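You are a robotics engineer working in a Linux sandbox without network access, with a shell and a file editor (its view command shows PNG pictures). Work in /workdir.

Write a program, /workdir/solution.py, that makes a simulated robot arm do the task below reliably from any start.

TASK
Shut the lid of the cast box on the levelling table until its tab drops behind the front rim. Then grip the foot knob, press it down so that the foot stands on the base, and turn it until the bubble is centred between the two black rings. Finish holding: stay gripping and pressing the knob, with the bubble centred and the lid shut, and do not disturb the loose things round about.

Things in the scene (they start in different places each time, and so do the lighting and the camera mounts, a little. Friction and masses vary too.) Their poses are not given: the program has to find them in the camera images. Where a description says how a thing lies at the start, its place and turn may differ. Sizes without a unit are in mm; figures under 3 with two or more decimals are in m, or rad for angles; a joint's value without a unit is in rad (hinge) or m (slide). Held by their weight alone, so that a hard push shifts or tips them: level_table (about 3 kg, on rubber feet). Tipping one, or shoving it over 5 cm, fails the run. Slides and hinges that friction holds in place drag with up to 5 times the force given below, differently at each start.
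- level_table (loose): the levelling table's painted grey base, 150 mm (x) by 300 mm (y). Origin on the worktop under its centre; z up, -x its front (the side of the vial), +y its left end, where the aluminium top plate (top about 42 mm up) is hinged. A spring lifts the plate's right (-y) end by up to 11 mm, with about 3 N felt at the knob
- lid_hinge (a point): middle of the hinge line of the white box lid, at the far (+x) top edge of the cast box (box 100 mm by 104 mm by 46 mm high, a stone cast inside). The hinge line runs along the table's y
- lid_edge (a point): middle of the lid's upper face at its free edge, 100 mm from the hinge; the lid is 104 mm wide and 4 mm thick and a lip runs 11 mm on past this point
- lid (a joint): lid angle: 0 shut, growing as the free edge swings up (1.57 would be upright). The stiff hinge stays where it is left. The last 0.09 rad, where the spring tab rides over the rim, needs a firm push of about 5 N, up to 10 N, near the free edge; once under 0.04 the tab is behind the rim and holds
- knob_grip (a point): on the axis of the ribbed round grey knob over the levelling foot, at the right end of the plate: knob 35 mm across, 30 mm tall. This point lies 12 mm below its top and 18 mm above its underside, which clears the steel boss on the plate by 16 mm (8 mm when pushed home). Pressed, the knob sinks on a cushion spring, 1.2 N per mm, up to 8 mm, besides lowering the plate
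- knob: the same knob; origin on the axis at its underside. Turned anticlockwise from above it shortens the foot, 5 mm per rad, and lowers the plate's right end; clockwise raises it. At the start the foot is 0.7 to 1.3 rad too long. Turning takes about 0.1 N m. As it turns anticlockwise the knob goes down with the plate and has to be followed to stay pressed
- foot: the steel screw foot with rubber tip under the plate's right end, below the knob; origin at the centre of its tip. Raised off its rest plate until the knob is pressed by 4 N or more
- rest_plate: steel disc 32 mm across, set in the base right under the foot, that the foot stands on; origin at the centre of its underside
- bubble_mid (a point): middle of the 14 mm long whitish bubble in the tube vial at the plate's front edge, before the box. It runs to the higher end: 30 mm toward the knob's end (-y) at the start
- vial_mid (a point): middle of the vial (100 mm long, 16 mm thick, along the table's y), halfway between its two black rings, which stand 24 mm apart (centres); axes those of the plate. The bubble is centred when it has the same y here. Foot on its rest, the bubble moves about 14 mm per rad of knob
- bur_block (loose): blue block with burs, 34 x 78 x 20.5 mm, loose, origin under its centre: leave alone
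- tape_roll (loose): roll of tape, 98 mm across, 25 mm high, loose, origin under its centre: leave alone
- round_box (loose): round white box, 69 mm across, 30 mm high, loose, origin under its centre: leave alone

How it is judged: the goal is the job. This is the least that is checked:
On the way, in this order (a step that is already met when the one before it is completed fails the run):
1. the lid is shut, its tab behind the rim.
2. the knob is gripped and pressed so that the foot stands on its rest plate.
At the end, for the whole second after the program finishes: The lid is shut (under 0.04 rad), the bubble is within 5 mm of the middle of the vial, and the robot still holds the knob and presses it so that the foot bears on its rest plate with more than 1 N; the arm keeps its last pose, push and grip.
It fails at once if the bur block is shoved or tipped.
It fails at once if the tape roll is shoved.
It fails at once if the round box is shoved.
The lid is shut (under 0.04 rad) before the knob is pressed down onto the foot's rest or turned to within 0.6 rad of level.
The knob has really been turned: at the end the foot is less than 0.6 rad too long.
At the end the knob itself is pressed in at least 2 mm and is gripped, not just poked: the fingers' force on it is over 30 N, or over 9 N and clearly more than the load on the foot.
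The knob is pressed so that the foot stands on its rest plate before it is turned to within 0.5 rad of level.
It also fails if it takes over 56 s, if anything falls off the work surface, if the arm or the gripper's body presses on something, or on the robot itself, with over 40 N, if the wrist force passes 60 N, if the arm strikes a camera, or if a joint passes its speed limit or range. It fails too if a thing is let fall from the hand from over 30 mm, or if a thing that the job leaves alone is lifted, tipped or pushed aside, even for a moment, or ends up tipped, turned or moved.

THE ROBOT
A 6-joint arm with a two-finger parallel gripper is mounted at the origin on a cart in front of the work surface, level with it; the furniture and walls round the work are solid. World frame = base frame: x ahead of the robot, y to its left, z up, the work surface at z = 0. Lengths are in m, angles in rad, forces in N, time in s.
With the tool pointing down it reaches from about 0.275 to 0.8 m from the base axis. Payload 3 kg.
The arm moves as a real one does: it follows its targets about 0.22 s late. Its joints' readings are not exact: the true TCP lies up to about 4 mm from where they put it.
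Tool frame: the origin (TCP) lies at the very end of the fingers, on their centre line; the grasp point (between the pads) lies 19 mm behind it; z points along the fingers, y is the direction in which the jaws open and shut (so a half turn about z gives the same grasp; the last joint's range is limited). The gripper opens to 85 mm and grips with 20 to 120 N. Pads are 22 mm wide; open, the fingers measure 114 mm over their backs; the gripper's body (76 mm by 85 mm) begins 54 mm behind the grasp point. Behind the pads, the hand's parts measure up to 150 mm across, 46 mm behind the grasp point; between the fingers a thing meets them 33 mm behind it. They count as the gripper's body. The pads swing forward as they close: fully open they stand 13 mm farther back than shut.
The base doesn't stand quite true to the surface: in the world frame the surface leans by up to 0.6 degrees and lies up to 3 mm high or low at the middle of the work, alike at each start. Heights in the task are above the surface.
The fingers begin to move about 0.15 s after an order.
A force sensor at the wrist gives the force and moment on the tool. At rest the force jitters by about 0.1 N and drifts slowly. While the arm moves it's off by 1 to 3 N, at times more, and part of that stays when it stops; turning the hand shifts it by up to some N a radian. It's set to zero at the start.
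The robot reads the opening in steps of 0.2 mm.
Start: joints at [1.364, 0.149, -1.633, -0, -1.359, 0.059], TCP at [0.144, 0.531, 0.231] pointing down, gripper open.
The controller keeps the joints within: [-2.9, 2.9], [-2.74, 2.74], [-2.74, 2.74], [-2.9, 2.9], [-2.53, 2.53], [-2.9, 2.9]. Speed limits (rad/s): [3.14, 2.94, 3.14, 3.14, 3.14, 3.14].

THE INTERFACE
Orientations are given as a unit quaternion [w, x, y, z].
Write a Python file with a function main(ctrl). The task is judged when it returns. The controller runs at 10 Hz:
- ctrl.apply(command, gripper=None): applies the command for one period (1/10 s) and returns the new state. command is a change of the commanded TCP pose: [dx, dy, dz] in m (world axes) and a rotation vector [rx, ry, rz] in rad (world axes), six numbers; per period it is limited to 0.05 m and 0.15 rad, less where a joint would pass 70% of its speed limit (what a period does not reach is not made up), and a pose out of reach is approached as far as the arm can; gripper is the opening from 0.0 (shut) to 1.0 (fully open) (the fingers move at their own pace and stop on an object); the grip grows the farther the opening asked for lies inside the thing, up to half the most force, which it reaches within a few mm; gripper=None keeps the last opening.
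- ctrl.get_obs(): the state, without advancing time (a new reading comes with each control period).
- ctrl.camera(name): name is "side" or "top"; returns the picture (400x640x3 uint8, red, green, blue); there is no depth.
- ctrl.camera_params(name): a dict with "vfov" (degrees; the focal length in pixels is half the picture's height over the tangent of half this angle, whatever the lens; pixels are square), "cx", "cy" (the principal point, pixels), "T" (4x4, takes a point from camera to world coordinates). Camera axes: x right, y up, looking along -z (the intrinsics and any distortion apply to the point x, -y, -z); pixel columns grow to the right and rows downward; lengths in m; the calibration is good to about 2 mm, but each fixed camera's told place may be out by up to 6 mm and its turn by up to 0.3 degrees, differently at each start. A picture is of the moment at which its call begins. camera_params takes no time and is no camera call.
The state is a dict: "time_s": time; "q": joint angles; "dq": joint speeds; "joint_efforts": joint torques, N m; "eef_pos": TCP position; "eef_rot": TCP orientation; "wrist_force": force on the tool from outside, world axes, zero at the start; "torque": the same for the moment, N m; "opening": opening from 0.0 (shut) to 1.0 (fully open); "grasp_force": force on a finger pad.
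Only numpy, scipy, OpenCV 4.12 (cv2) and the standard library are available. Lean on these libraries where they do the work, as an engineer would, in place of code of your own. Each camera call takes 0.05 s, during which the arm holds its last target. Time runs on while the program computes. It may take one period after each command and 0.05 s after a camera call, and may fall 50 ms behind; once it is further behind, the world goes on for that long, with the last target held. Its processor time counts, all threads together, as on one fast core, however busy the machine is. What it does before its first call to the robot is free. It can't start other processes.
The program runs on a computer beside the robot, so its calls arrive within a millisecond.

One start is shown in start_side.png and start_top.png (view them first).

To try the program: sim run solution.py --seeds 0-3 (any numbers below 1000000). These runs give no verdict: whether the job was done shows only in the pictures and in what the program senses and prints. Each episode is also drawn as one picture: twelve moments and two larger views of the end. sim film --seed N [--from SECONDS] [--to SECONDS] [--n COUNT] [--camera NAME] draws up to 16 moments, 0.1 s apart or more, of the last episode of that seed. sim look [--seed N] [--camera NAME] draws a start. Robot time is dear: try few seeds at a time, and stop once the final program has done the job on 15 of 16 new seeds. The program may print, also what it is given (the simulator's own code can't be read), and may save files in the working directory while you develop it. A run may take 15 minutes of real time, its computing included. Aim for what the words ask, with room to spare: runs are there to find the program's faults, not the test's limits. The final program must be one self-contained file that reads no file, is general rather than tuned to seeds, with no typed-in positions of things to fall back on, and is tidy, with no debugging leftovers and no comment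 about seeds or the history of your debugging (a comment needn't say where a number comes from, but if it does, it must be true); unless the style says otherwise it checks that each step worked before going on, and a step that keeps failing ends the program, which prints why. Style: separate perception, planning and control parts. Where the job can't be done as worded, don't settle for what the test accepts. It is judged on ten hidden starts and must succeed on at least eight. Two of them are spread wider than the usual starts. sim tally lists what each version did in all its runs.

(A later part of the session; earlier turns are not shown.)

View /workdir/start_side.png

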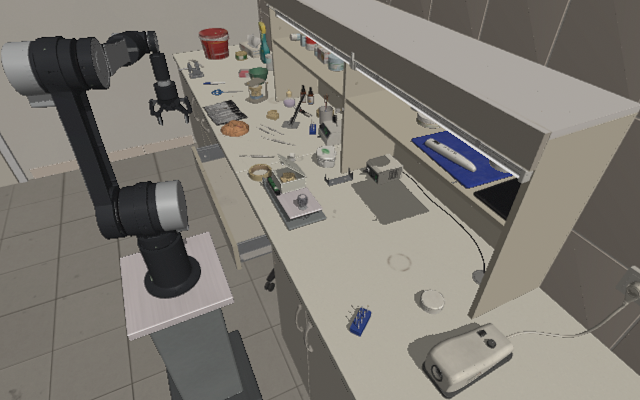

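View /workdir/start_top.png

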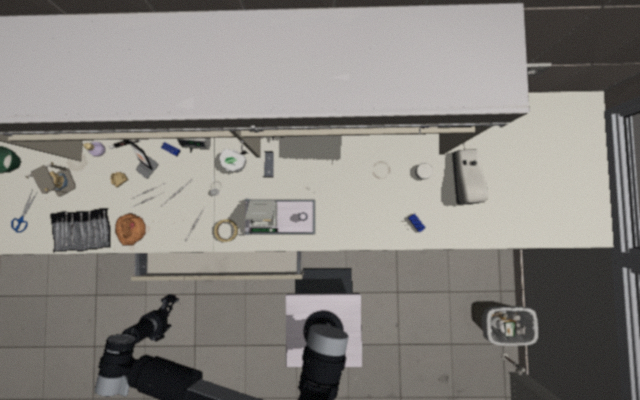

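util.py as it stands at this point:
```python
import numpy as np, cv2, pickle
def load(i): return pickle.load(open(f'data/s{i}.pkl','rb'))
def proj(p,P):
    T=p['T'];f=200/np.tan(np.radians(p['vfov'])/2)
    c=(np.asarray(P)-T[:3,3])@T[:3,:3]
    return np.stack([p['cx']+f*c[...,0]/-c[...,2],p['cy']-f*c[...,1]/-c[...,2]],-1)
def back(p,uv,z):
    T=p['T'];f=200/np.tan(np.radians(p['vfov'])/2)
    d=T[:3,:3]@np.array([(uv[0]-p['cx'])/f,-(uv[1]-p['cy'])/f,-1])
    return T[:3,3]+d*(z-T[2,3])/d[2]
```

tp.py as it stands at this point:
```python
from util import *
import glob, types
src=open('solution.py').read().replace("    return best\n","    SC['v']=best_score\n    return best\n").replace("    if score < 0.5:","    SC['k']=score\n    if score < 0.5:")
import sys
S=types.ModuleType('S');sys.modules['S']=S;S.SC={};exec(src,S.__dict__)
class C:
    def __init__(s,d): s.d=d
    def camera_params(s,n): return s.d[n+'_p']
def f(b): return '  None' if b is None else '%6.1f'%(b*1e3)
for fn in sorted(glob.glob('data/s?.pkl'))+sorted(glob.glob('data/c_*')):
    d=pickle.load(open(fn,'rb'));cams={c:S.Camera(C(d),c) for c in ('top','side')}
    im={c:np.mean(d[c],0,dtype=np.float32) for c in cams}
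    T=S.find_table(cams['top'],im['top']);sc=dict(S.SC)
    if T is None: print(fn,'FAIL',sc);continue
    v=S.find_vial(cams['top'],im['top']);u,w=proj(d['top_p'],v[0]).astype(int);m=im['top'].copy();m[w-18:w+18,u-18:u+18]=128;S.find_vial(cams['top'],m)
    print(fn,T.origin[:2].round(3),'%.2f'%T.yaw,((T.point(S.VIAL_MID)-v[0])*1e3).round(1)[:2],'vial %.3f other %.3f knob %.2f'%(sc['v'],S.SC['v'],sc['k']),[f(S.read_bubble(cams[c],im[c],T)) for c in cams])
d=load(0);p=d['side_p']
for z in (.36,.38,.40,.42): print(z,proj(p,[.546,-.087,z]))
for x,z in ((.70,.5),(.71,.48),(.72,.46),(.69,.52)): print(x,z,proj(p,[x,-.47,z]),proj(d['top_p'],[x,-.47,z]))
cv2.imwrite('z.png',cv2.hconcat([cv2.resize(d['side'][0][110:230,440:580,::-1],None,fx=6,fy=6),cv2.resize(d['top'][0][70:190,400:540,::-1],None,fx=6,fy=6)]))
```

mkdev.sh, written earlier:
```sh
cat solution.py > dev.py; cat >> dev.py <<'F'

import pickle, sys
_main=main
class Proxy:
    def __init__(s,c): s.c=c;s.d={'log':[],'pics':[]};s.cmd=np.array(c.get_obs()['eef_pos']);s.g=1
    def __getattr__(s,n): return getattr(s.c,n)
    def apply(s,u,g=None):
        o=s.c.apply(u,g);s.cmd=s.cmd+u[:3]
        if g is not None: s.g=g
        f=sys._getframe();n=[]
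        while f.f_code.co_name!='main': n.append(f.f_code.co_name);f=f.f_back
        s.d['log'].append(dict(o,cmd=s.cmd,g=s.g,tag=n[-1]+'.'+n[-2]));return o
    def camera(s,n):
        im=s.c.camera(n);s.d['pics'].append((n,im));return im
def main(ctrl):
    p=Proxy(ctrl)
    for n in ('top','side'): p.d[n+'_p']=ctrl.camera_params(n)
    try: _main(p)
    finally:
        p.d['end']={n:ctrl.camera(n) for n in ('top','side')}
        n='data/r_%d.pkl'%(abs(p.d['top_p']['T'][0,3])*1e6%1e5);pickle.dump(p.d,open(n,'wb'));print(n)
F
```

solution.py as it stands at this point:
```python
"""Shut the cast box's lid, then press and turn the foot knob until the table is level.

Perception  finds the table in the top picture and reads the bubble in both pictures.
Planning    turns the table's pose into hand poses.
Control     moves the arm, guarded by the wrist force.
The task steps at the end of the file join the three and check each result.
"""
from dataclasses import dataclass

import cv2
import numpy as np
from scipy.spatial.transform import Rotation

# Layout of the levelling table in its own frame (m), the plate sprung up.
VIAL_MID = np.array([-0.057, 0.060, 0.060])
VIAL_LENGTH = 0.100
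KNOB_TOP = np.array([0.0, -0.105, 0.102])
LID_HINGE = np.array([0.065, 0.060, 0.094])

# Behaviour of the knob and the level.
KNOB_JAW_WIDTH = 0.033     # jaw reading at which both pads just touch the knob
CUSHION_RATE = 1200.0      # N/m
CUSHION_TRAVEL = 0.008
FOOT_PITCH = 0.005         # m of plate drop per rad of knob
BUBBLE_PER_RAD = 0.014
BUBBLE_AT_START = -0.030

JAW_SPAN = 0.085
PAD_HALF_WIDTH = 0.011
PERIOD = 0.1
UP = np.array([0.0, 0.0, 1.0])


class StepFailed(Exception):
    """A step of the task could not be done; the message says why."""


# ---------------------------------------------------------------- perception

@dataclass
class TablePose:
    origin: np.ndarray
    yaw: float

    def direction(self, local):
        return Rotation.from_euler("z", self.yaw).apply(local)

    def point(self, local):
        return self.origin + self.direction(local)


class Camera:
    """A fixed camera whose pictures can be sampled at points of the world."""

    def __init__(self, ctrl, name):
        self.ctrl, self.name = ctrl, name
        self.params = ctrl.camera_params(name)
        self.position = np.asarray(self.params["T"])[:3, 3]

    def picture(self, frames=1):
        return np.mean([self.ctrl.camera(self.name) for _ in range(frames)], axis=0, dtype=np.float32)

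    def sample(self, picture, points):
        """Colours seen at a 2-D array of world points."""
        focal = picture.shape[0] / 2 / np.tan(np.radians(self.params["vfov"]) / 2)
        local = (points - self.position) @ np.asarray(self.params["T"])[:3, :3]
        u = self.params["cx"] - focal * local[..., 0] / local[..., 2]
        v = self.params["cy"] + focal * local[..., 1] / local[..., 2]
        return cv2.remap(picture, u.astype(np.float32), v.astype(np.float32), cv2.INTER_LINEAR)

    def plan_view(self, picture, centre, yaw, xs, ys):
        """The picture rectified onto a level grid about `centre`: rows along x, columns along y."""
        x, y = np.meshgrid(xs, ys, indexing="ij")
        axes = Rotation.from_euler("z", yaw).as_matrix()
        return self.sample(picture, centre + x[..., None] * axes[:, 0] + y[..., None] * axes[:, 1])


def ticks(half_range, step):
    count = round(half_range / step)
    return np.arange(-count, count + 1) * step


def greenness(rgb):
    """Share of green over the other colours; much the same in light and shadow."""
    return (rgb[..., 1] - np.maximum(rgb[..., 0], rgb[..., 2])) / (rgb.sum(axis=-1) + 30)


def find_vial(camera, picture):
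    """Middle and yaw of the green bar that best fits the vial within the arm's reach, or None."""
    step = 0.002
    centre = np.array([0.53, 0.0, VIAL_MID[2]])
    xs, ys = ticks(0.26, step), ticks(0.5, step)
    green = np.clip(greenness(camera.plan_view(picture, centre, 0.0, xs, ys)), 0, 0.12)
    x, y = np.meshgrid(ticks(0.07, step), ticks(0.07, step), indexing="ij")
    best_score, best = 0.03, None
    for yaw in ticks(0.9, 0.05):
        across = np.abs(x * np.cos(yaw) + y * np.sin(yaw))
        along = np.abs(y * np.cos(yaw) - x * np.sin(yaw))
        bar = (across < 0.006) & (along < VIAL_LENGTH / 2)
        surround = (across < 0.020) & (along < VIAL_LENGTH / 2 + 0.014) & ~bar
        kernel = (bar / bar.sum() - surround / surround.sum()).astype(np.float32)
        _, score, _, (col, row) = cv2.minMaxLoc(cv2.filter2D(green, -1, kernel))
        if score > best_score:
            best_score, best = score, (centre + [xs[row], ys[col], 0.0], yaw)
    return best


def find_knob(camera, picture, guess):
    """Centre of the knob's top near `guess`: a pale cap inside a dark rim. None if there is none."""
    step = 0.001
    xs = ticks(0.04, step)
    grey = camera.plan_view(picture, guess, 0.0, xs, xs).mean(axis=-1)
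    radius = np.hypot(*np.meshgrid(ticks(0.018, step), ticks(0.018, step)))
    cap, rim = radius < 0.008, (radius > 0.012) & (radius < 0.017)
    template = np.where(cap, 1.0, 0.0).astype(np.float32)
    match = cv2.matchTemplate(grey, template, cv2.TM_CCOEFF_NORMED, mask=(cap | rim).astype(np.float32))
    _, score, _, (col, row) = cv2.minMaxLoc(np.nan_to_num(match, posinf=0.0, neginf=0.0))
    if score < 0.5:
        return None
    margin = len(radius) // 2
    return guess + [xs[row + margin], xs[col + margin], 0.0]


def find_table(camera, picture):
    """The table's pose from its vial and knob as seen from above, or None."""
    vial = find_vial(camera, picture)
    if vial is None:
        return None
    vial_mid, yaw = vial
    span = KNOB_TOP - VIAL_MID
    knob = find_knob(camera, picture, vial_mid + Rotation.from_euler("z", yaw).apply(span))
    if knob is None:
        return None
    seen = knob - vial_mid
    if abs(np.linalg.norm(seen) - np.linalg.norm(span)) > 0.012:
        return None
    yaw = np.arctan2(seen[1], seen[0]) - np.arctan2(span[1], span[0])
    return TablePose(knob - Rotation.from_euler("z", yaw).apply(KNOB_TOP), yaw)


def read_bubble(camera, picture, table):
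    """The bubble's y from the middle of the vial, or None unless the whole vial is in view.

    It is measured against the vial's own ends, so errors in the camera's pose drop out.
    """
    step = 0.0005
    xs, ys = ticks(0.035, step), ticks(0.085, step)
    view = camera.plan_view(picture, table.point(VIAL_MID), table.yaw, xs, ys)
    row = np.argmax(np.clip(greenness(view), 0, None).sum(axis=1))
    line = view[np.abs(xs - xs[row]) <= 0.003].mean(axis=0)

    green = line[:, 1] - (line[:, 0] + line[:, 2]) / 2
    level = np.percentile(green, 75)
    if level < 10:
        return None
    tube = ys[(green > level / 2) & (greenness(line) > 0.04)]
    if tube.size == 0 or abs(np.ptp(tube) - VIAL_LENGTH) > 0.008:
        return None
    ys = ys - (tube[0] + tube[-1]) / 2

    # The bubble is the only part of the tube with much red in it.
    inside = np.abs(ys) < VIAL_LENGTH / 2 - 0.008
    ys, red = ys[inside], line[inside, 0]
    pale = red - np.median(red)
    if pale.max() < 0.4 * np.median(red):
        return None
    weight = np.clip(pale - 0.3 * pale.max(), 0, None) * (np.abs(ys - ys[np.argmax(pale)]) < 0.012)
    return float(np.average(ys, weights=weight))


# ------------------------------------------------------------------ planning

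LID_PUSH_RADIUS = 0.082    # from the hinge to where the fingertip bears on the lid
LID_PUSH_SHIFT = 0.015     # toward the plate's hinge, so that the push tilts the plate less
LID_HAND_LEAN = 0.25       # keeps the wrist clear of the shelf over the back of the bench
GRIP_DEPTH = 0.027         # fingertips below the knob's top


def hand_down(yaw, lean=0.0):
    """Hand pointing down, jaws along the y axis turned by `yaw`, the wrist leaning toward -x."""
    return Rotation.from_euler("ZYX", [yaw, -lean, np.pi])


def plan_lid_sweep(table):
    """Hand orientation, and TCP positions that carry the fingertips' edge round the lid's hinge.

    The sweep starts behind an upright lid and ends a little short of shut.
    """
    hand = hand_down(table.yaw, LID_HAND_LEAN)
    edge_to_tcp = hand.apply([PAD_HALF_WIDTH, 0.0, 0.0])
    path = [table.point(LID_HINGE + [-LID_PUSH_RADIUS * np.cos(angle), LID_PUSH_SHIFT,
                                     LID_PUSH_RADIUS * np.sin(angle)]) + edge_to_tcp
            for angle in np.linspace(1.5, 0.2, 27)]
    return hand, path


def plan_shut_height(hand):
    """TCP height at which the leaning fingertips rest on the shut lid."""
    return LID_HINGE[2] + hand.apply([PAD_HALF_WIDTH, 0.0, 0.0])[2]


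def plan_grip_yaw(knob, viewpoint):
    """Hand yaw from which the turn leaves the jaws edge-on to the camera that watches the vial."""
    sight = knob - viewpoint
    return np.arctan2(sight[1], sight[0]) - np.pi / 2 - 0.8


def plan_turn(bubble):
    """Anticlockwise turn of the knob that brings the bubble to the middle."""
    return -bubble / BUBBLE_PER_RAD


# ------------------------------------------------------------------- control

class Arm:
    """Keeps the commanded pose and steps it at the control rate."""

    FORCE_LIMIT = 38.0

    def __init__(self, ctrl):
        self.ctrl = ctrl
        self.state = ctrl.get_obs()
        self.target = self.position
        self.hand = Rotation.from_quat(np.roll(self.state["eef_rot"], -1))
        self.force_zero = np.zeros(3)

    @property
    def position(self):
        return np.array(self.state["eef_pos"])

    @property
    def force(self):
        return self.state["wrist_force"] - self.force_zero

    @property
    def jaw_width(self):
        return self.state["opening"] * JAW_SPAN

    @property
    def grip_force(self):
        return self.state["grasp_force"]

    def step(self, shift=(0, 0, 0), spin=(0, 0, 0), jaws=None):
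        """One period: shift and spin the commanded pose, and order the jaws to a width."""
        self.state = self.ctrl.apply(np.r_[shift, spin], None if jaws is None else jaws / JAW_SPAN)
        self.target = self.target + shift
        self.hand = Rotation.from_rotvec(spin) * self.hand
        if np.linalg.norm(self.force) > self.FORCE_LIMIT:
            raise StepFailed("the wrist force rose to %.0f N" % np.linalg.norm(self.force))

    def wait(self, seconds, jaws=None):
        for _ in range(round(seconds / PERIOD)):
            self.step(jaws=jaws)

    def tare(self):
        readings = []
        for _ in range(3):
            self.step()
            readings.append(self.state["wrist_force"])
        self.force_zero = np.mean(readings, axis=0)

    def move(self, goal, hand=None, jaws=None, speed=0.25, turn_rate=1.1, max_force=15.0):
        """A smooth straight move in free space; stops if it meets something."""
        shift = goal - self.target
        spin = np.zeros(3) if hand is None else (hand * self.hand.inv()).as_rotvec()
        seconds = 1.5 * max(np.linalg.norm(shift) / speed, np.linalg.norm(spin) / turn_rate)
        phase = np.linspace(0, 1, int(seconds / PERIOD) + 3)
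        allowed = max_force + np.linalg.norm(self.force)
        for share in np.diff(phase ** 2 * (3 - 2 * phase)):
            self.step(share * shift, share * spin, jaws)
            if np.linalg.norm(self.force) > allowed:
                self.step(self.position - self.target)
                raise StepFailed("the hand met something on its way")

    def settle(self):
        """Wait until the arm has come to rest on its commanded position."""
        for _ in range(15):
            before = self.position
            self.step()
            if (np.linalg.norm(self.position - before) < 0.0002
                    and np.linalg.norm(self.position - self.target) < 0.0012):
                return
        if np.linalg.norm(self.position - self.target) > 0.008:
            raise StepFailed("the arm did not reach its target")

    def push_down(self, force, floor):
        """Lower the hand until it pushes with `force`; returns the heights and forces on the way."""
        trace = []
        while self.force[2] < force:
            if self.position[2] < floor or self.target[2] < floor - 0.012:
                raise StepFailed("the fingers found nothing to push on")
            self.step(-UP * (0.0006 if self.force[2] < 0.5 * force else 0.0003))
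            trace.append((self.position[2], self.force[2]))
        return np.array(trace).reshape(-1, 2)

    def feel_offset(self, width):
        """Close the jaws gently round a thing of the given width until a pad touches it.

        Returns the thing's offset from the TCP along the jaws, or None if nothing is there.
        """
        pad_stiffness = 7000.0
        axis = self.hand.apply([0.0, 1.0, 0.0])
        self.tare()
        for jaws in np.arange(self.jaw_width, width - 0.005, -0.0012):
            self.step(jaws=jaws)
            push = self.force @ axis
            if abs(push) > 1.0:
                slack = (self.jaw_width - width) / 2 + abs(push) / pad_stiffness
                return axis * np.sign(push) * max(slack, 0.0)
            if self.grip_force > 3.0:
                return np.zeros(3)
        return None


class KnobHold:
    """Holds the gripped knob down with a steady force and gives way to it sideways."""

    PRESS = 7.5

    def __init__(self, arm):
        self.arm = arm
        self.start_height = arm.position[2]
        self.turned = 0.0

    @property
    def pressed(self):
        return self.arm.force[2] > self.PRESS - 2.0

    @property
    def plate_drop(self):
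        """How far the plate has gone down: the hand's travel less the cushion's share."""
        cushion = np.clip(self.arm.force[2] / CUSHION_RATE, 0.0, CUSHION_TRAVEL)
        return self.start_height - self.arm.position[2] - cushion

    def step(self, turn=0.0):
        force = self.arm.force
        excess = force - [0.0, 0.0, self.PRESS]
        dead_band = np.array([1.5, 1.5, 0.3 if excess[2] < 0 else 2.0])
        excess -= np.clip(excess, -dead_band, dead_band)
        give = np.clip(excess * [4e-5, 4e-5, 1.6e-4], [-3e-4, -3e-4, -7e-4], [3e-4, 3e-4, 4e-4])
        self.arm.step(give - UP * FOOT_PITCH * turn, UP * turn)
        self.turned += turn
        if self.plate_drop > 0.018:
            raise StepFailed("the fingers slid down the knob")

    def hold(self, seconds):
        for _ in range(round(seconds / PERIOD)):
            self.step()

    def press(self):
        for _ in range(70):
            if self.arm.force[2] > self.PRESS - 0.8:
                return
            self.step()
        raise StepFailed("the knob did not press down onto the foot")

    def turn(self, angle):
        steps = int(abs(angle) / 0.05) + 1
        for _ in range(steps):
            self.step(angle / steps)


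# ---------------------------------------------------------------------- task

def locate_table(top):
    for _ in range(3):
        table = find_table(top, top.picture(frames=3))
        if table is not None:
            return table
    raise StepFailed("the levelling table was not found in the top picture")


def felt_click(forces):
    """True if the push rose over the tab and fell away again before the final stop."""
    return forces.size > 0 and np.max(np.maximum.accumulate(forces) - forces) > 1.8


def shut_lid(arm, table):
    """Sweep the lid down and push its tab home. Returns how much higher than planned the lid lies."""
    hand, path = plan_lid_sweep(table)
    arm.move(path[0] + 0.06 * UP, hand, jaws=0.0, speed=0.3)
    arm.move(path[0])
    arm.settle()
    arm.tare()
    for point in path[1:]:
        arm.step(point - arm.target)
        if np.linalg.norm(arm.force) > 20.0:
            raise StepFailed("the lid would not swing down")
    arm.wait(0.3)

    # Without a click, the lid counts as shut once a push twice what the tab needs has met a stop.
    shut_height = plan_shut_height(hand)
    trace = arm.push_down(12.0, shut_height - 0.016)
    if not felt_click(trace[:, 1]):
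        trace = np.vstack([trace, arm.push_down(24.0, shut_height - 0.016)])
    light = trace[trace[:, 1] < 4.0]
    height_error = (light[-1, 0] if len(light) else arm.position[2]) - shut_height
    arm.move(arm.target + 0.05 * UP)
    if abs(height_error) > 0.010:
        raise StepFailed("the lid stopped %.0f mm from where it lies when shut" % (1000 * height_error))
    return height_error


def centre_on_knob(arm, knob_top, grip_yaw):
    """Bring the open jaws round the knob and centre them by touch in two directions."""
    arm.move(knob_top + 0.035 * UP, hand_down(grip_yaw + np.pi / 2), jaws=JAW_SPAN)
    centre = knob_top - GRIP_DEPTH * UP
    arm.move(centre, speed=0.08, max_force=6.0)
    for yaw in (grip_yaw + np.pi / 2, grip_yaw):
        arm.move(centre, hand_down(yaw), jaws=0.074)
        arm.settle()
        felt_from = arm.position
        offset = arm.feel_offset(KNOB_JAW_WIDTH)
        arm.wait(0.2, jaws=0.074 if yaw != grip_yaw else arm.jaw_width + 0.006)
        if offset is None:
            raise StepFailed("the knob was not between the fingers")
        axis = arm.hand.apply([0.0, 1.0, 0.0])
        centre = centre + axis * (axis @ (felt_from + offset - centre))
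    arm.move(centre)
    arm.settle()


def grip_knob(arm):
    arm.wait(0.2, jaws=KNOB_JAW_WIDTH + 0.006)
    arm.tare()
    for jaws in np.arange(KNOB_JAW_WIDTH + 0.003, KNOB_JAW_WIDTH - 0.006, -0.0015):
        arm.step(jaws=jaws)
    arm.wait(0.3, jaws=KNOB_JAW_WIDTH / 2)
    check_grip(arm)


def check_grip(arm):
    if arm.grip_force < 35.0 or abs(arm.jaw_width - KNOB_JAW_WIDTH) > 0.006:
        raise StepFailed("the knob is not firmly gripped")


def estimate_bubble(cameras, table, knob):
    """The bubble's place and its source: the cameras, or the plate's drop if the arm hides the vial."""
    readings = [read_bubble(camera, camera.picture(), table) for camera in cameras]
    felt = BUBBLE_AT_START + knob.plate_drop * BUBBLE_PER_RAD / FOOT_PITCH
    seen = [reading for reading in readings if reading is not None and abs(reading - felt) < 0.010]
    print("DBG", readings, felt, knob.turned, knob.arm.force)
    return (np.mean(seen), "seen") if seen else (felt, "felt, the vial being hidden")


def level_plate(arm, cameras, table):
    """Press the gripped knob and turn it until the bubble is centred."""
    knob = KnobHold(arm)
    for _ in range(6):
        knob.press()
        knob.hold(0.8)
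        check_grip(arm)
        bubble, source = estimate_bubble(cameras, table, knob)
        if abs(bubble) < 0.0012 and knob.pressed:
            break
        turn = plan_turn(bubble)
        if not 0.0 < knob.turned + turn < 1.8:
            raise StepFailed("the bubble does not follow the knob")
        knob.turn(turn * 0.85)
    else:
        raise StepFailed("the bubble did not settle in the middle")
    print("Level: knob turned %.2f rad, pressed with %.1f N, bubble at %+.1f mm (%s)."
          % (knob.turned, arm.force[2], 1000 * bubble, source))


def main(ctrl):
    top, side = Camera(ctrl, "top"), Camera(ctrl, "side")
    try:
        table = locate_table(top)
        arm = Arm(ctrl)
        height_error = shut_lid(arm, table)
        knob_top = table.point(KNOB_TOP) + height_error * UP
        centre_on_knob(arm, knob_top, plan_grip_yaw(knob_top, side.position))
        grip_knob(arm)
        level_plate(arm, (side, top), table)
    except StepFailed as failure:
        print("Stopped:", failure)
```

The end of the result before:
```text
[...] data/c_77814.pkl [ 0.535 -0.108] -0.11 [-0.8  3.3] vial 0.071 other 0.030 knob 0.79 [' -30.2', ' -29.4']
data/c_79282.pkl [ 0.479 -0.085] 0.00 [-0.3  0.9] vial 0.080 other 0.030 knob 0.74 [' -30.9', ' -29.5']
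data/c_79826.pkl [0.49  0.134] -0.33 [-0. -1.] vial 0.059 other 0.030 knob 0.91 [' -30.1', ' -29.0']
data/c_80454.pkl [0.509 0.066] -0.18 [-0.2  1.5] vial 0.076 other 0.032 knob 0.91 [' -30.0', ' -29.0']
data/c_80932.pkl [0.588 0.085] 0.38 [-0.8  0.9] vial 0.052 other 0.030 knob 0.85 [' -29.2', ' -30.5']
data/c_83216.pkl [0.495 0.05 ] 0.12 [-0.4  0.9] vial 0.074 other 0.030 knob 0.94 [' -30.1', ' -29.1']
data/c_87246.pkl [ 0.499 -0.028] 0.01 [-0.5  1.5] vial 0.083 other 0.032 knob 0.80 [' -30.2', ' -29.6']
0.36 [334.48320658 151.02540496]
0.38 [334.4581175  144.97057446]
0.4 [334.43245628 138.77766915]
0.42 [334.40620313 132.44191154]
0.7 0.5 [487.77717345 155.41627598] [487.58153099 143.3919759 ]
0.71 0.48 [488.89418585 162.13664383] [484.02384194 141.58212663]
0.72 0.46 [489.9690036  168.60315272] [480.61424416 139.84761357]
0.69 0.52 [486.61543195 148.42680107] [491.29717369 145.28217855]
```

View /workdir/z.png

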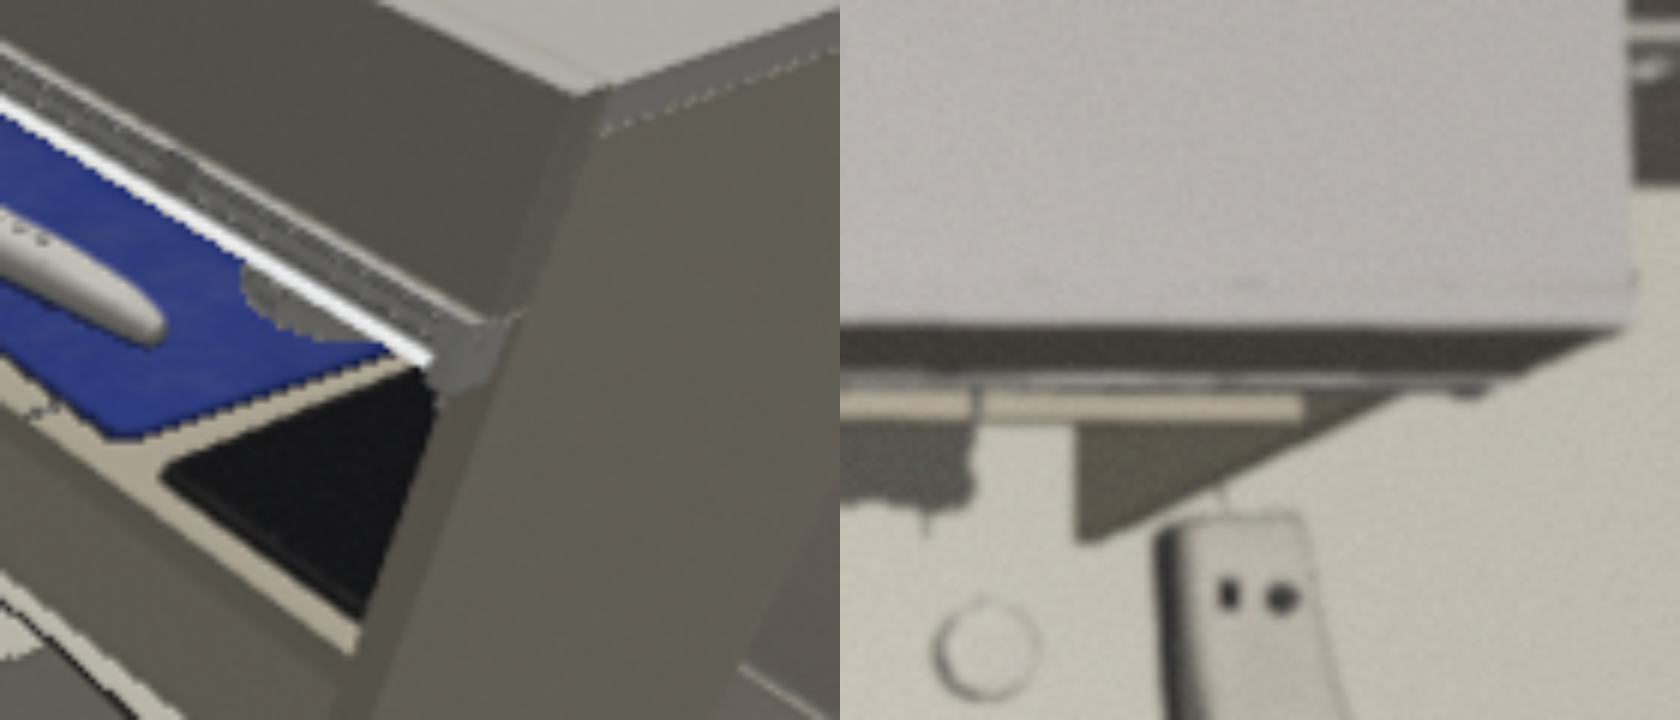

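```bash
cd /workdir; cat > tq.py <<'E'
from util import *
import glob, solution as S
np.set_printoptions(precision=0,suppress=True,linewidth=250)
class C:
    def __init__(s,d): s.d=d
    def camera_params(s,n): return s.d[n+'_p']
ims=[];L={'top':[],'side':[]}
for fn in sorted(glob.glob('data/s?.pkl'))+sorted(glob.glob('data/c_*')):
    d=pickle.load(open(fn,'rb'));cams={c:S.Camera(C(d),c) for c in ('top','side')}
    im={c:np.mean(d[c],0,dtype=np.float32) for c in cams}
    T=S.find_table(cams['top'],im['top'])
    for c in cams:
        xs,ys=S.ticks(.035,.0005),S.ticks(.085,.0005)
        v=cams[c].plan_view(im[c],T.point(S.VIAL_MID),T.yaw,xs,ys)
        row=np.argmax(np.clip(S.greenness(v),0,None).sum(1));line=v[abs(xs-xs[row])<=.003].mean(0)
        g=line[:,1]-(line[:,0]+line[:,2])/2;lv=np.percentile(g,75);t=ys[(g>lv/2)&(S.greenness(line)>.04)];L[c].append((np.ptp(t)*1e3,lv,(t[0]+t[-1])*500,xs[row]*1e3))
        if S.read_bubble(cams[c],im[c],T) is None: print(fn,c,L[c][-1],'\n',line[::8].T);ims.append(cv2.resize(v[...,::-1].astype(np.uint8),None,fx=3,fy=3))
for c in L: print(np.array(L[c]).T)
if ims: cv2.imwrite('z.png',cv2.vconcat(ims))
E
python3 tq.py
```

View /workdir/z.png

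```text
data/c_62627.pkl top (np.float64(98.5), np.float32(30.392044), np.float64(-3.2499999999999996), np.float64(0.5)) 
 [[181. 182. 184. 177. 157. 127.  96.  71.  61.  64.  72.  84.  98. 103.  98.  84.  70.  63.  67.  72.  78.  80.  77.  71.  66.  67.  69.  74.  80.  83.  82.  78.  71.  71. 101. 146. 171. 174. 166. 164. 165. 160. 163.]
 [180. 180. 181. 175. 155. 127.  95.  74.  75.  91. 104. 111. 113. 113. 113. 110. 101.  90.  97. 108. 117. 119. 113. 101.  94.  97. 103. 109. 118. 122. 121. 115. 100.  84. 102. 146. 170. 172. 164. 160. 162. 157. 160.]
 [178. 179. 181. 174. 155. 125.  94.  69.  61.  67.  76.  86.  95.  99.  96.  85.  73.  66.  71.  77.  83.  86.  82.  74.  69.  70.  74.  78.  85.  89.  88.  83.  74.  70.  98. 143. 168. 171. 164. 161. 162. 156. 153.]]
Traceback (most recent call last):
  File "/workdir/tq.py", line 16, in <module>
    g=line[:,1]-(line[:,0]+line[:,2])/2;lv=np.percentile(g,75);t=ys[(g>lv/2)&(S.greenness(line)>.04)];L[c].append((np.ptp(t)*1e3,lv,(t[0]+t[-1])*500,xs[row]*1e3))
                                                                                                                   ~~~~~~^^^
ValueError: zero-size array to reduction operation maximum which has no identity
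```

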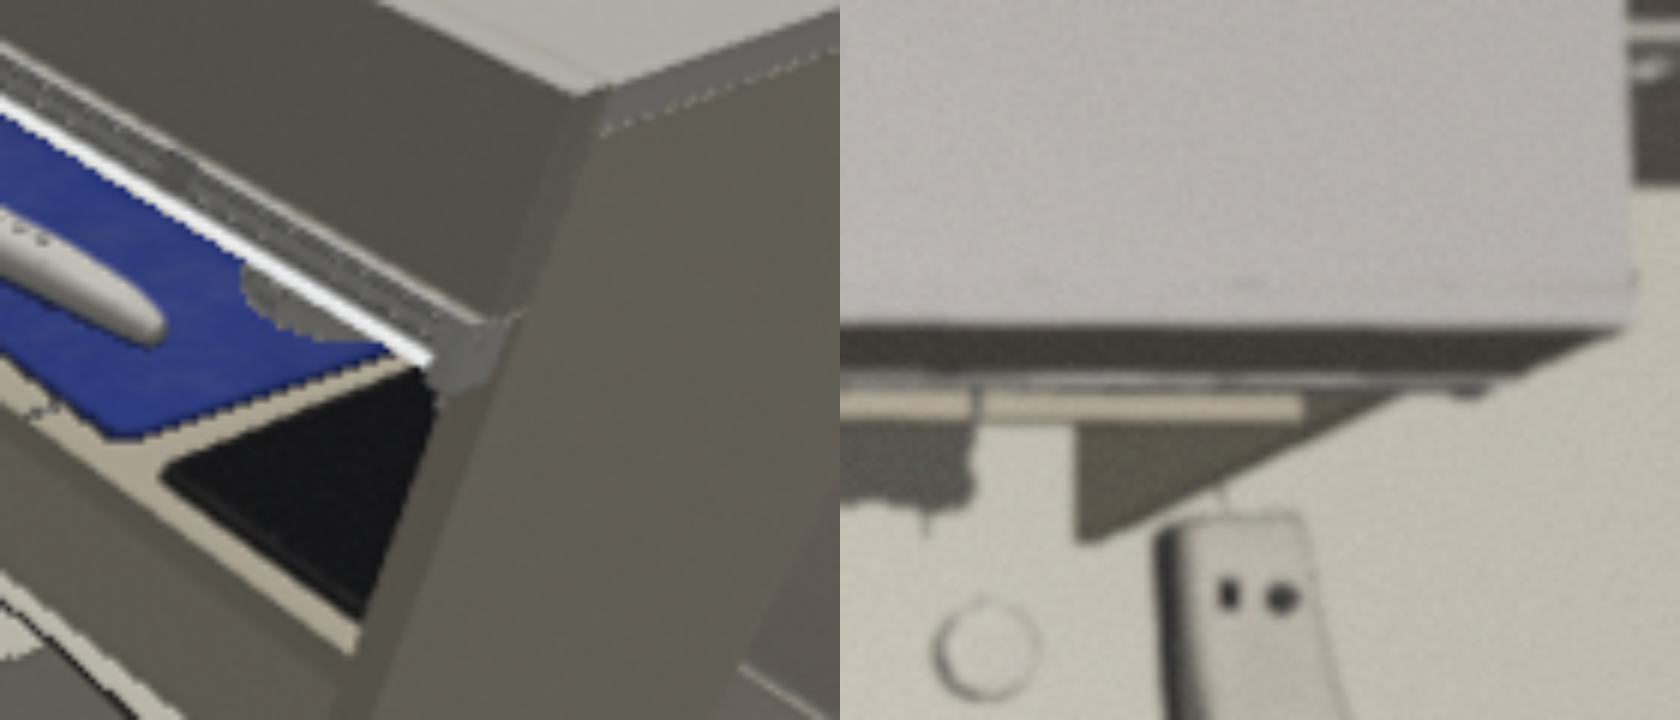

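```bash
cd /workdir; python3 -c "
from util import *
d=pickle.load(open('data/c_69845.pkl','rb'));o=[]
for c in ('top','side'):
    u,v=proj(d[c+'_p'],[.5,.04,.06]).astype(int);o.append(cv2.resize(d[c][0][v-35:v+35,u-45:u+45,::-1],None,fx=9,fy=9,interpolation=cv2.INTER_NEAREST))
    print(d[c][0][v-8:v+2,u-8:u+2].transpose(2,0,1)[:,::3])
cv2.imwrite('z.png',cv2.hconcat(o))"
```

View /workdir/z.png

```text
[[[181 179 177 178 180 180 176 177 177 178]
  [190 184 187 190 180 180 179 184 185 178]
  [184 192 201 202 195 196 204 211 212 205]
  [151 163 171 177 174 181 191 189 184 182]]

 [[170 165 164 166 166 168 164 165 163 167]
  [178 172 174 177 168 170 168 170 173 169]
  [172 180 187 191 179 185 191 196 197 194]
  [146 159 166 171 168 174 184 182 174 172]]

 [[165 163 159 161 161 164 158 161 160 162]
  [174 168 171 174 166 165 162 164 164 160]
  [169 176 184 187 176 179 185 193 194 186]
  [146 159 168 170 166 172 184 181 173 168]]]
[[[ 95  94  99 155 130 116 155 183 167 181]
  [ 96  97  94 115 149 129 115 178 171 180]
  [ 93 101 111 101 149 131 119 123 136 141]
  [106 125 115 109 128 160 130 122 141 144]]

 [[105 100 106 154 126 111 146 173 157 171]
  [107 109 105 120 146 123 109 168 162 169]
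  [101 112 119 109 147 127 114 117 129 134]
  [108 131 128 121 132 158 126 116 134 137]]

 [[ 87  84  91 146 118 103 136 163 147 160]
  [ 87  89  86 107 138 115 101 158 152 158]
  [ 85  93 101  92 140 120 105 108 120 124]
  [ 95 114 107 101 118 150 118 107 125 128]]]
```

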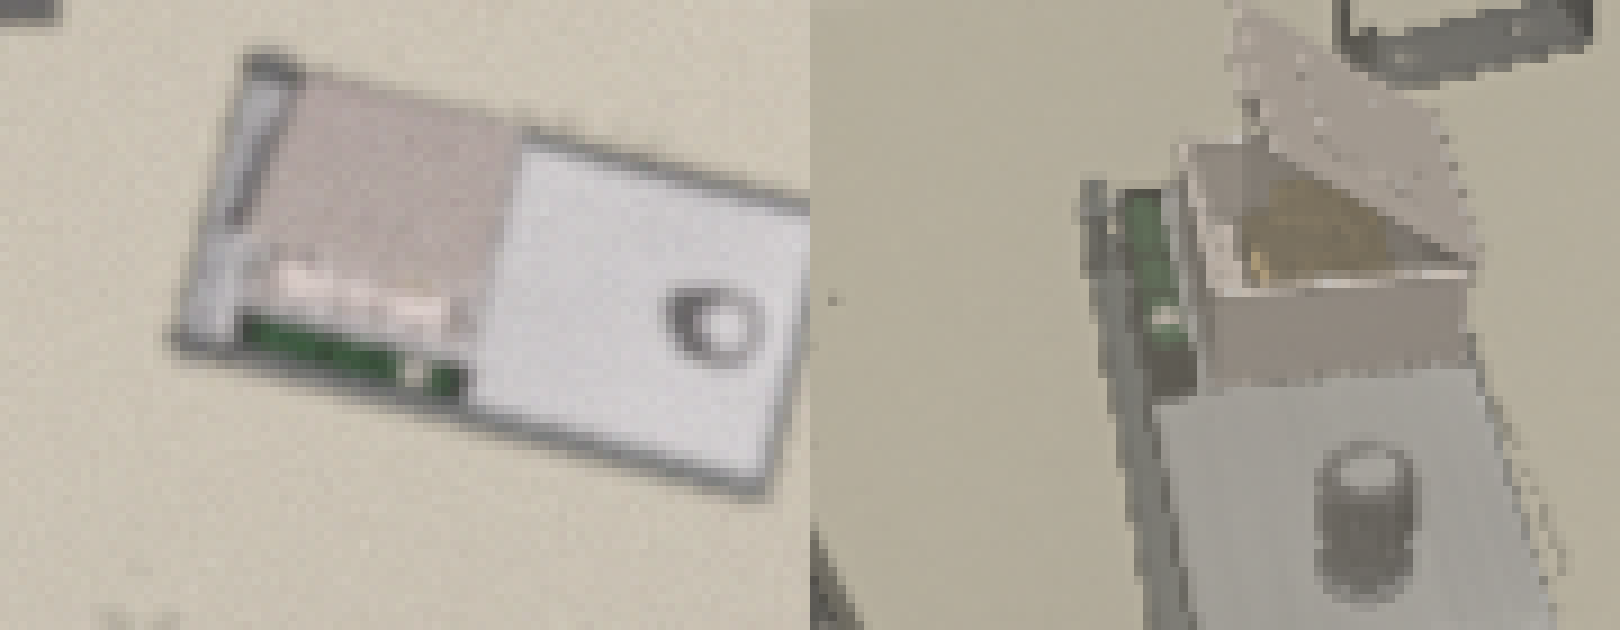

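```bash
cd /workdir; cat > ed.py <<'E'
s=open('solution.py').read()
def rep(a,b):
    global s
    assert s.count(a)==1,a
    s=s.replace(a,b)
def between(a,b,new):
    global s
    i=s.index(a);j=s.index(b,i);s=s[:i]+new+s[j:]
rep('''        return np.mean([self.ctrl.camera(self.name) for _ in range(frames)], axis=0, dtype=np.float32)
''','''        """The mean of some frames, with the light's colour cast taken out."""
        picture = np.mean([self.ctrl.camera(self.name) for _ in range(frames)], axis=0, dtype=np.float32)
        cast = picture[::4, ::4].mean(axis=(0, 1))
        return picture * (cast.mean() / cast)
''')
between('def find_vial','def find_knob','''def find_green_bars(camera, picture, count=4):
    """(score, middle, yaw) of the green bars within the arm's reach that best fit the vial."""
    step = 0.002
    centre = np.array([0.53, 0.0, VIAL_MID[2]])
    xs, ys, yaws = ticks(0.26, step), ticks(0.5, step), ticks(0.9, 0.06)
    green = greenness(camera.plan_view(picture, centre, 0.0, xs, ys))
    green = np.clip(green, 0, 0.5 * green.max())
    x, y = np.meshgrid(ticks(0.07, step), ticks(0.07, step), indexing="ij")
    responses = []
    for yaw in yaws:
        across = np.abs(x * np.cos(yaw) + y * np.sin(yaw))
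        along = np.abs(y * np.cos(yaw) - x * np.sin(yaw))
        bar = (across < 0.006) & (along < VIAL_LENGTH / 2)
        surround = (across < 0.020) & (along < VIAL_LENGTH / 2 + 0.014) & ~bar
        responses.append(cv2.filter2D(green, -1, bar / bar.sum() - surround / surround.sum()))
    responses = np.array(responses)
    best = responses.max(axis=0)
    bars = []
    for _ in range(count):
        _, score, _, (col, row) = cv2.minMaxLoc(best)
        bars.append((score, centre + [xs[row], ys[col], 0.0], yaws[np.argmax(responses[:, row, col])]))
        cv2.circle(best, (col, row), round(0.08 / step), 0.0, cv2.FILLED)
    return bars


''')
between('def find_knob','def read_bubble','''def find_knob(camera, picture, guess):
    """(score, centre) of the best match near `guess` for the knob's top: a pale cap in a dark rim."""
    step = 0.001
    xs = ticks(0.04, step)
    grey = camera.plan_view(picture, guess, 0.0, xs, xs).mean(axis=-1)
    radius = np.hypot(*np.meshgrid(ticks(0.018, step), ticks(0.018, step)))
    cap, rim = radius < 0.008, (radius > 0.012) & (radius < 0.017)
    match = cv2.matchTemplate(grey, cap.astype(np.float32), cv2.TM_CCOEFF_NORMED,
                              mask=(cap | rim).astype(np.float32))
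    _, score, _, (col, row) = cv2.minMaxLoc(np.nan_to_num(match, posinf=0.0, neginf=0.0))
    margin = len(radius) // 2
    return score, guess + [xs[row + margin], xs[col + margin], 0.0]


def find_table(camera, picture):
    """The table's pose from the best green bar that has a knob in the right place, or None."""
    span = KNOB_TOP - VIAL_MID
    best_score, best = 0.0, None
    for bar_score, vial_mid, yaw in find_green_bars(camera, picture):
        knob_score, knob = find_knob(camera, picture, TablePose(vial_mid, yaw).point(span))
        seen = knob - vial_mid
        if knob_score < 0.5 or abs(np.linalg.norm(seen) - np.linalg.norm(span)) > 0.012:
            continue
        yaw = np.arctan2(seen[1], seen[0]) - np.arctan2(span[1], span[0])
        table = TablePose(TablePose(knob, yaw).point(-KNOB_TOP), yaw)
        if bar_score * knob_score > best_score and find_tube(camera, picture, table, 0.02) is not None:
            best_score, best = bar_score * knob_score, table
    return best


''')
between('def read_bubble','# ------------------------------------------------------------------ planning','''def find_tube(camera, picture, table, tolerance):
    """Colours along the vial's green tube, and their y from its middle.

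    None unless the tube is seen at its full length, give or take `tolerance`.
    """
    step = 0.0005
    xs, ys = ticks(0.035, step), ticks(0.085, step)
    view = camera.plan_view(picture, table.point(VIAL_MID), table.yaw, xs, ys)
    row = np.argmax(np.clip(greenness(view), 0, None).sum(axis=1))
    line = view[np.abs(xs - xs[row]) <= 0.003].mean(axis=0)
    chroma, share = line[:, 1] - (line[:, 0] + line[:, 2]) / 2, greenness(line)
    level = np.percentile(chroma, 75)
    tube = ys[(chroma > level / 2) & (share > np.percentile(share, 75) / 3)]
    if level < 5 or tube.size == 0 or abs(np.ptp(tube) - VIAL_LENGTH) > tolerance:
        return None
    ys = ys - (tube[0] + tube[-1]) / 2
    inside = np.abs(ys) < VIAL_LENGTH / 2 - 0.008
    return line[inside], ys[inside]


def read_bubble(camera, picture, table):
    """The bubble's y from the middle of the vial, or None if it cannot be seen.

    It is measured against the vial's own ends, so errors in the camera's pose drop out.
    """
    tube = find_tube(camera, picture, table, 0.008)
    if tube is None:
        return None
    line, ys = tube
    red, green = line[:, 0], line[:, 1]
    # Rings and shadows darken both colours alike; only the bubble changes their ratio.
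    pale = red - green * np.median(red / (green + 1e-3))
    if pale.max() < 0.35 * np.median(green - red):
        return None
    weight = np.clip(pale - 0.3 * pale.max(), 0, None) * (np.abs(ys - ys[np.argmax(pale)]) < 0.012)
    return float(np.average(ys, weights=weight)) if weight.any() else None


''')
rep("FORCE_LIMIT = 38.0","FORCE_LIMIT = 45.0")
rep("arm.push_down(24.0,","arm.push_down(20.0,")
rep('''    for yaw in (grip_yaw + np.pi / 2, grip_yaw):
        arm.move(centre, hand_down(yaw), jaws=0.074)
''','''    for yaw in (grip_yaw + np.pi / 2, grip_yaw):
        arm.move(centre, hand_down(yaw), jaws=FEELING_WIDTH)
''')
rep("arm.wait(0.2, jaws=0.074 if yaw != grip_yaw else arm.jaw_width + 0.006)","arm.wait(0.2, jaws=FEELING_WIDTH)")
rep("GRIP_DEPTH = 0.027         # fingertips below the knob's top\n","GRIP_DEPTH = 0.027         # fingertips below the knob's top\nFEELING_WIDTH = 0.074      # jaw width from which the knob is felt for\n")
rep("    arm.wait(0.2, jaws=KNOB_JAW_WIDTH + 0.006)\n","    arm.wait(0.4, jaws=KNOB_JAW_WIDTH + 0.008)\n")
rep("np.arange(KNOB_JAW_WIDTH + 0.003,","np.arange(KNOB_JAW_WIDTH + 0.005,")
between('def estimate_bubble','def main','''def take_knob(arm, top, side, table, height_error):
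    """Grip the knob; after a miss, draw back and look again. Returns the table's pose that worked."""
    for last_try in (False, True):
        knob_top = table.point(KNOB_TOP) + height_error * UP
        try:
            centre_on_knob(arm, knob_top, plan_grip_yaw(knob_top, side.position))
            grip_knob(arm)
            return table
        except StepFailed as failure:
            arm.wait(0.4, jaws=JAW_SPAN)
            arm.move(arm.target + 0.08 * UP)
            if last_try:
                raise
            print("Looking again:", failure)
            arm.move(plan_stand_aside(arm.target), speed=0.35)
            table = locate_table(top)


def estimate_bubble(cameras, table, knob):
    """The bubble's place and its source: the cameras, or the plate's drop if the arm hides the vial."""
    felt = BUBBLE_AT_START + knob.plate_drop * BUBBLE_PER_RAD / FOOT_PITCH
    readings = [read_bubble(camera, camera.picture(), table) for camera in cameras]
    seen = [reading for reading in readings if reading is not None and abs(reading - felt) < 0.009]
    return (np.mean(seen), "seen") if seen else (felt, "not seen: reckoned from the plate's drop")


def level_plate(arm, cameras, table):
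    """Press the gripped knob and turn it until the bubble is centred."""
    knob = KnobHold(arm)
    for turns_left in range(4, -1, -1):
        knob.press()
        knob.hold(0.8)
        check_grip(arm)
        bubble, source = estimate_bubble(cameras, table, knob)
        if turns_left == 0 or (abs(bubble) < 0.001 and knob.pressed):
            break
        turn = plan_turn(bubble)
        if not 0.0 < knob.turned + turn < 1.8:
            raise StepFailed("the bubble does not follow the knob")
        knob.turn(turn)
    if not knob.pressed:
        raise StepFailed("the knob did not stay pressed")
    if abs(bubble) > 0.003:
        raise StepFailed("the bubble stays %.1f mm from the middle" % (1000 * bubble))
    print("Level: knob turned %.2f rad, pressed with %.1f N, bubble at %+.1f mm (%s)."
          % (knob.turned, arm.force[2], 1000 * bubble, source))


''')
rep('''        knob_top = table.point(KNOB_TOP) + height_error * UP
        centre_on_knob(arm, knob_top, plan_grip_yaw(knob_top, side.position))
        grip_knob(arm)
        level_plate''','''        table = take_knob(arm, top, side, table, height_error)
        level_plate''')
rep('''    """Anticlockwise turn of the knob that brings the bubble to the middle."""
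    return -bubble / BUBBLE_PER_RAD
''','''    """Anticlockwise turn of the knob that brings the bubble to the middle without passing it."""
    return -0.9 * bubble / BUBBLE_PER_RAD


def plan_stand_aside(position):
    """A TCP position from which the arm does not hide the table from the top camera."""
    bearing = np.arctan2(position[1], position[0]) + 0.9
    return np.array([0.42 * np.cos(bearing), 0.42 * np.sin(bearing), position[2]])
''')
open('solution.py','w').write(s)
E
python3 ed.py
cat > tp.py <<'E'
from util import *
import glob, solution as S, time
rng=np.random.default_rng(0)
class C:
    def __init__(s,d,a): s.d=d;s.a=a
    def camera_params(s,n): return s.d[n+'_p']
    def camera(s,n): 
        im=s.d[n][0].astype(np.float32);return np.clip(s.a(im)+(rng.normal(0,2,im.shape) if s.a is not A['none'] else 0),0,255).astype(np.uint8)
A={'none':lambda i:i,'haze':lambda i:.5*i+.5*np.array([170,160,140]),'warm':lambda i:i*[1.15,1,.8],'green':lambda i:i*[.9,1.05,.9],'magenta':lambda i:i*[1.05,.9,1.05],'dark':lambda i:i*.4,'bright':lambda i:i*1.35,'blur':lambda i:cv2.GaussianBlur(i,(0,0),.9),'desat':lambda i:.5*i+.5*i.mean(-1,keepdims=True)}
D=[pickle.load(open(f,'rb')) for f in sorted(glob.glob('data/s?.pkl'))+sorted(glob.glob('data/c_*'))];ref={}
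for n,a in A.items():
    err=[];b={'top':[],'side':[]};miss=0
    for k,d in enumerate(D):
        cams={c:S.Camera(C(d,a),c) for c in b};T=S.find_table(cams['top'],cams['top'].picture(3))
        if T is None: miss+=1;continue
        ref.setdefault(k,T);err.append(max(np.linalg.norm(T.point(q)-ref[k].point(q)) for q in (S.KNOB_TOP,S.LID_HINGE))*1e3)
        for c in b: b[c].append(S.read_bubble(cams[c],cams[c].picture(),T))
    o=''
    for c in b:
        v=np.array([x for x in b[c] if x is not None])*1e3+30;o+=' | %s none %d  %.1f [%.1f %.1f]'%(c,len(b[c])-len(v),v.mean(),v.min(),v.max())
    print(n,'miss',miss,'pose %.1f'%max(err),o)
print([ (r.origin[:2].round(2).tolist()) for r in ref.values()])
E
python3 tp.py
```

```text
none miss 0 pose 0.0  | top none 0  0.0 [-0.7 0.9] | side none 0  1.0 [-0.7 2.4]
haze miss 0 pose 1.3  | top none 0  0.0 [-1.7 1.5] | side none 2  0.8 [-0.6 3.5]
warm miss 0 pose 1.3  | top none 0  0.1 [-0.7 1.2] | side none 3  0.9 [-0.6 2.4]
green miss 0 pose 1.2  | top none 0  0.1 [-0.5 1.1] | side none 5  0.8 [-1.0 2.1]
magenta miss 0 pose 1.9  | top none 0  0.1 [-0.6 1.2] | side none 1  0.9 [-0.4 3.0]
dark miss 0 pose 1.4  | top none 0  0.1 [-1.6 1.4] | side none 5  0.8 [-1.6 3.0]
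bright miss 0 pose 1.4  | top none 0  0.0 [-1.0 0.9] | side none 2  0.8 [-0.2 2.2]
blur miss 0 pose 2.5  | top none 0  -0.1 [-1.4 1.6] | side none 2  1.0 [-1.3 2.2]
desat miss 0 pose 2.2  | top none 0  0.1 [-0.5 1.9] | side none 0  0.7 [-1.5 2.6]
[[0.58, 0.01], [0.54, 0.09], [0.58, -0.05], [0.48, 0.04], [0.48, 0.04], [0.57, -0.06], [0.6, 0.01], [0.49, 0.13], [0.49, 0.1], [0.53, 0.07], [0.51, -0.07], [0.54, 0.05], [0.48, 0.0], [0.51, -0.05], [0.49, 0.03], [0.6, 0.04], [0.52, 0.21], [0.51, -0.08], [0.49, -0.02], [0.52, 0.06], [0.52, -0.0], [0.54, -0.11], [0.48, -0.09], [0.49, 0.13], [0.51, 0.07], [0.59, 0.08], [0.5, 0.05], [0.5, -0.03]]
```

```bash
cd /workdir; cat > tq.py <<'E'
from util import *
import glob, sys, types
src=open('solution.py').read().replace("    if level < 5 or","    SC['l']=np.ptp(tube)*1e3 if tube.size else 0\n    if level < 5 or")
S=types.ModuleType('S');sys.modules['S']=S;S.SC={};exec(src,S.__dict__)
np.set_printoptions(precision=1,suppress=True,linewidth=250)
class C:
    def __init__(s,d,im): s.d=d;s.im=im
    def camera_params(s,n): return s.d[n+'_p']
    def camera(s,n): return s.im
def rd(d,c,im,T):
    k=S.Camera(C(d,im),c);b=S.read_bubble(k,k.picture(),T);return '%s:%s/%.0f'%(c[0],'--' if b is None else '%.1f'%(b*1e3),S.SC['l'])
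def tab(d,im): k=S.Camera(C(d,im),'top');return S.find_table(k,k.picture())
if len(sys.argv)==1:
  o=[]
  for f in sorted(glob.glob('data/s?.pkl'))+sorted(glob.glob('data/c_*')):
    d=pickle.load(open(f,'rb'));T=tab(d,d['top'][0]);o.append(rd(d,'side',d['side'][0],T))
  print(*o)
  for f in glob.glob('data/e_*'):
    d=pickle.load(open(f,'rb'));T=tab(d,d['top'][0]);print(*[rd(d,'side',s[2],T)+' '+rd(d,'top',s[1],T) for s in d['shots']])
for f in sys.argv[1:] or glob.glob('data/r_*'):
    d=pickle.load(open(f,'rb'));T=tab(d,d['pics'][0][1]);print(f,'%.2f'%T.yaw,*[rd(d,c,im,T) for c,im in d['pics'][3:]+list(d['end'].items())])
E
python3 tq.py
```

```text
s:-27.6/92 s:-29.6/96 s:-28.0/94 s:-28.8/93 s:-29.3/94 s:-30.7/94 s:-29.7/93 s:-28.0/93 s:-28.8/94 s:-30.0/94 s:-29.1/94 s:-29.0/95 s:-28.6/92 s:-29.8/94 s:-28.5/94 s:-28.3/93 s:-28.0/93 s:-28.2/94 s:-29.7/94 s:-29.1/94 s:-29.1/94 s:-29.5/94 s:-29.5/94 s:-29.0/94 s:-28.9/94 s:-30.2/96 s:-28.8/94 s:-29.3/93
s:-27.8/92 t:--/80 s:--/91 t:--/72 s:-11.0/96 t:-13.2/93 s:-8.7/96 t:-11.6/94 s:-6.0/97 t:--/90 s:-2.4/98 t:--/88 s:0.5/98 t:--/87 s:0.5/98 t:--/87
s:-29.3/96 t:-29.6/98 s:-29.4/96 t:--/49 s:-13.3/96 t:--/59 s:-11.3/96 t:--/57 s:-8.0/97 t:--/54 s:-4.8/97 t:--/51 s:-0.9/97 t:--/65 s:-0.7/97 t:--/64
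data/r_82130.pkl 0.07 s:-14.1/94 t:-13.0/98 s:-3.1/96 t:-2.8/98 s:-0.8/96 t:-1.4/98 t:-1.2/98 s:-0.7/96
data/r_66892.pkl -0.33 s:-13.8/96 t:-14.7/98 s:-3.7/98 t:-2.5/97 s:-1.4/99 t:-1.4/96 s:0.6/99 t:0.6/98 t:0.3/96 s:0.6/99
data/r_82729.pkl -0.35 s:-10.6/96 t:--/82 s:-2.1/96 t:--/82 s:-1.3/97 t:--/82 t:--/82 s:-1.3/97
```

```bash
cd /workdir; python3 - <<'E'
s=open('solution.py').read()
s=s.replace("VIAL_LENGTH = 0.100\n","VIAL_LENGTH = 0.097        # the part that shows between the end caps\n")
s=s.replace("find_tube(camera, picture, table, 0.008)","find_tube(camera, picture, table, 0.005)").replace("speed=0.08, max_force=6.0","speed=0.06, max_force=5.0")
open('solution.py','w').write(s)
E
python3 tp.py | head -9 | cut -c1-70; sh mkdev.sh; cat >> dev.py <<'E'
_tk=take_knob
def take_knob(arm,top,side,table,h): return _tk(arm,top,side,TablePose(table.origin+[0.012,0.036,0],table.yaw),h)
_rb=read_bubble
def read_bubble(*a): print('hidden reading',_rb(*a))
E
sim run dev.py --seeds 5
```

```text
none miss 0 pose 0.0  | top none 0  0.0 [-0.7 0.9] | side none 0  1.0 
haze miss 0 pose 1.9  | top none 0  0.0 [-1.7 1.5] | side none 2  0.8 
warm miss 0 pose 1.2  | top none 0  0.1 [-0.7 1.2] | side none 3  0.9 
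green miss 0 pose 1.2  | top none 0  0.1 [-0.5 1.1] | side none 5  0.8
magenta miss 0 pose 1.9  | top none 0  0.1 [-0.6 1.2] | side none 1  0
dark miss 0 pose 1.4  | top none 0  0.1 [-1.6 1.4] | side none 5  0.8 
bright miss 0 pose 1.5  | top none 0  0.0 [-1.0 0.9] | side none 2  0.
blur miss 0 pose 1.4  | top none 0  -0.1 [-1.3 1.6] | side none 2  1.0
desat miss 0 pose 2.2  | top none 0  0.1 [-0.5 1.9] | side none 1  0.7
seed 5: ran (55.89 s, 0.29 s of it while the program computed)
  peaks (forces smoothed over 0.04 s; joint_speed as a share of its limit): {'wrist_N': 17.7, 'joint_speed': 0.38}
  printed:
    Looking again: the knob was not between the fingers
    hidden reading -0.010091061605824002
    hidden reading None
    hidden reading -0.0006247007974983398
    hidden reading None
    hidden reading -0.0003644606350677906
    hidden reading None
    Level: knob turned 0.71 rad, pressed with 7.5 N, bubble at -0.9 mm (not seen: reckoned from the plate's drop).
    data/r_57224.pkl
seed 5 drawn, picture: /workdir/pics/film_34_5.png
1 run
```

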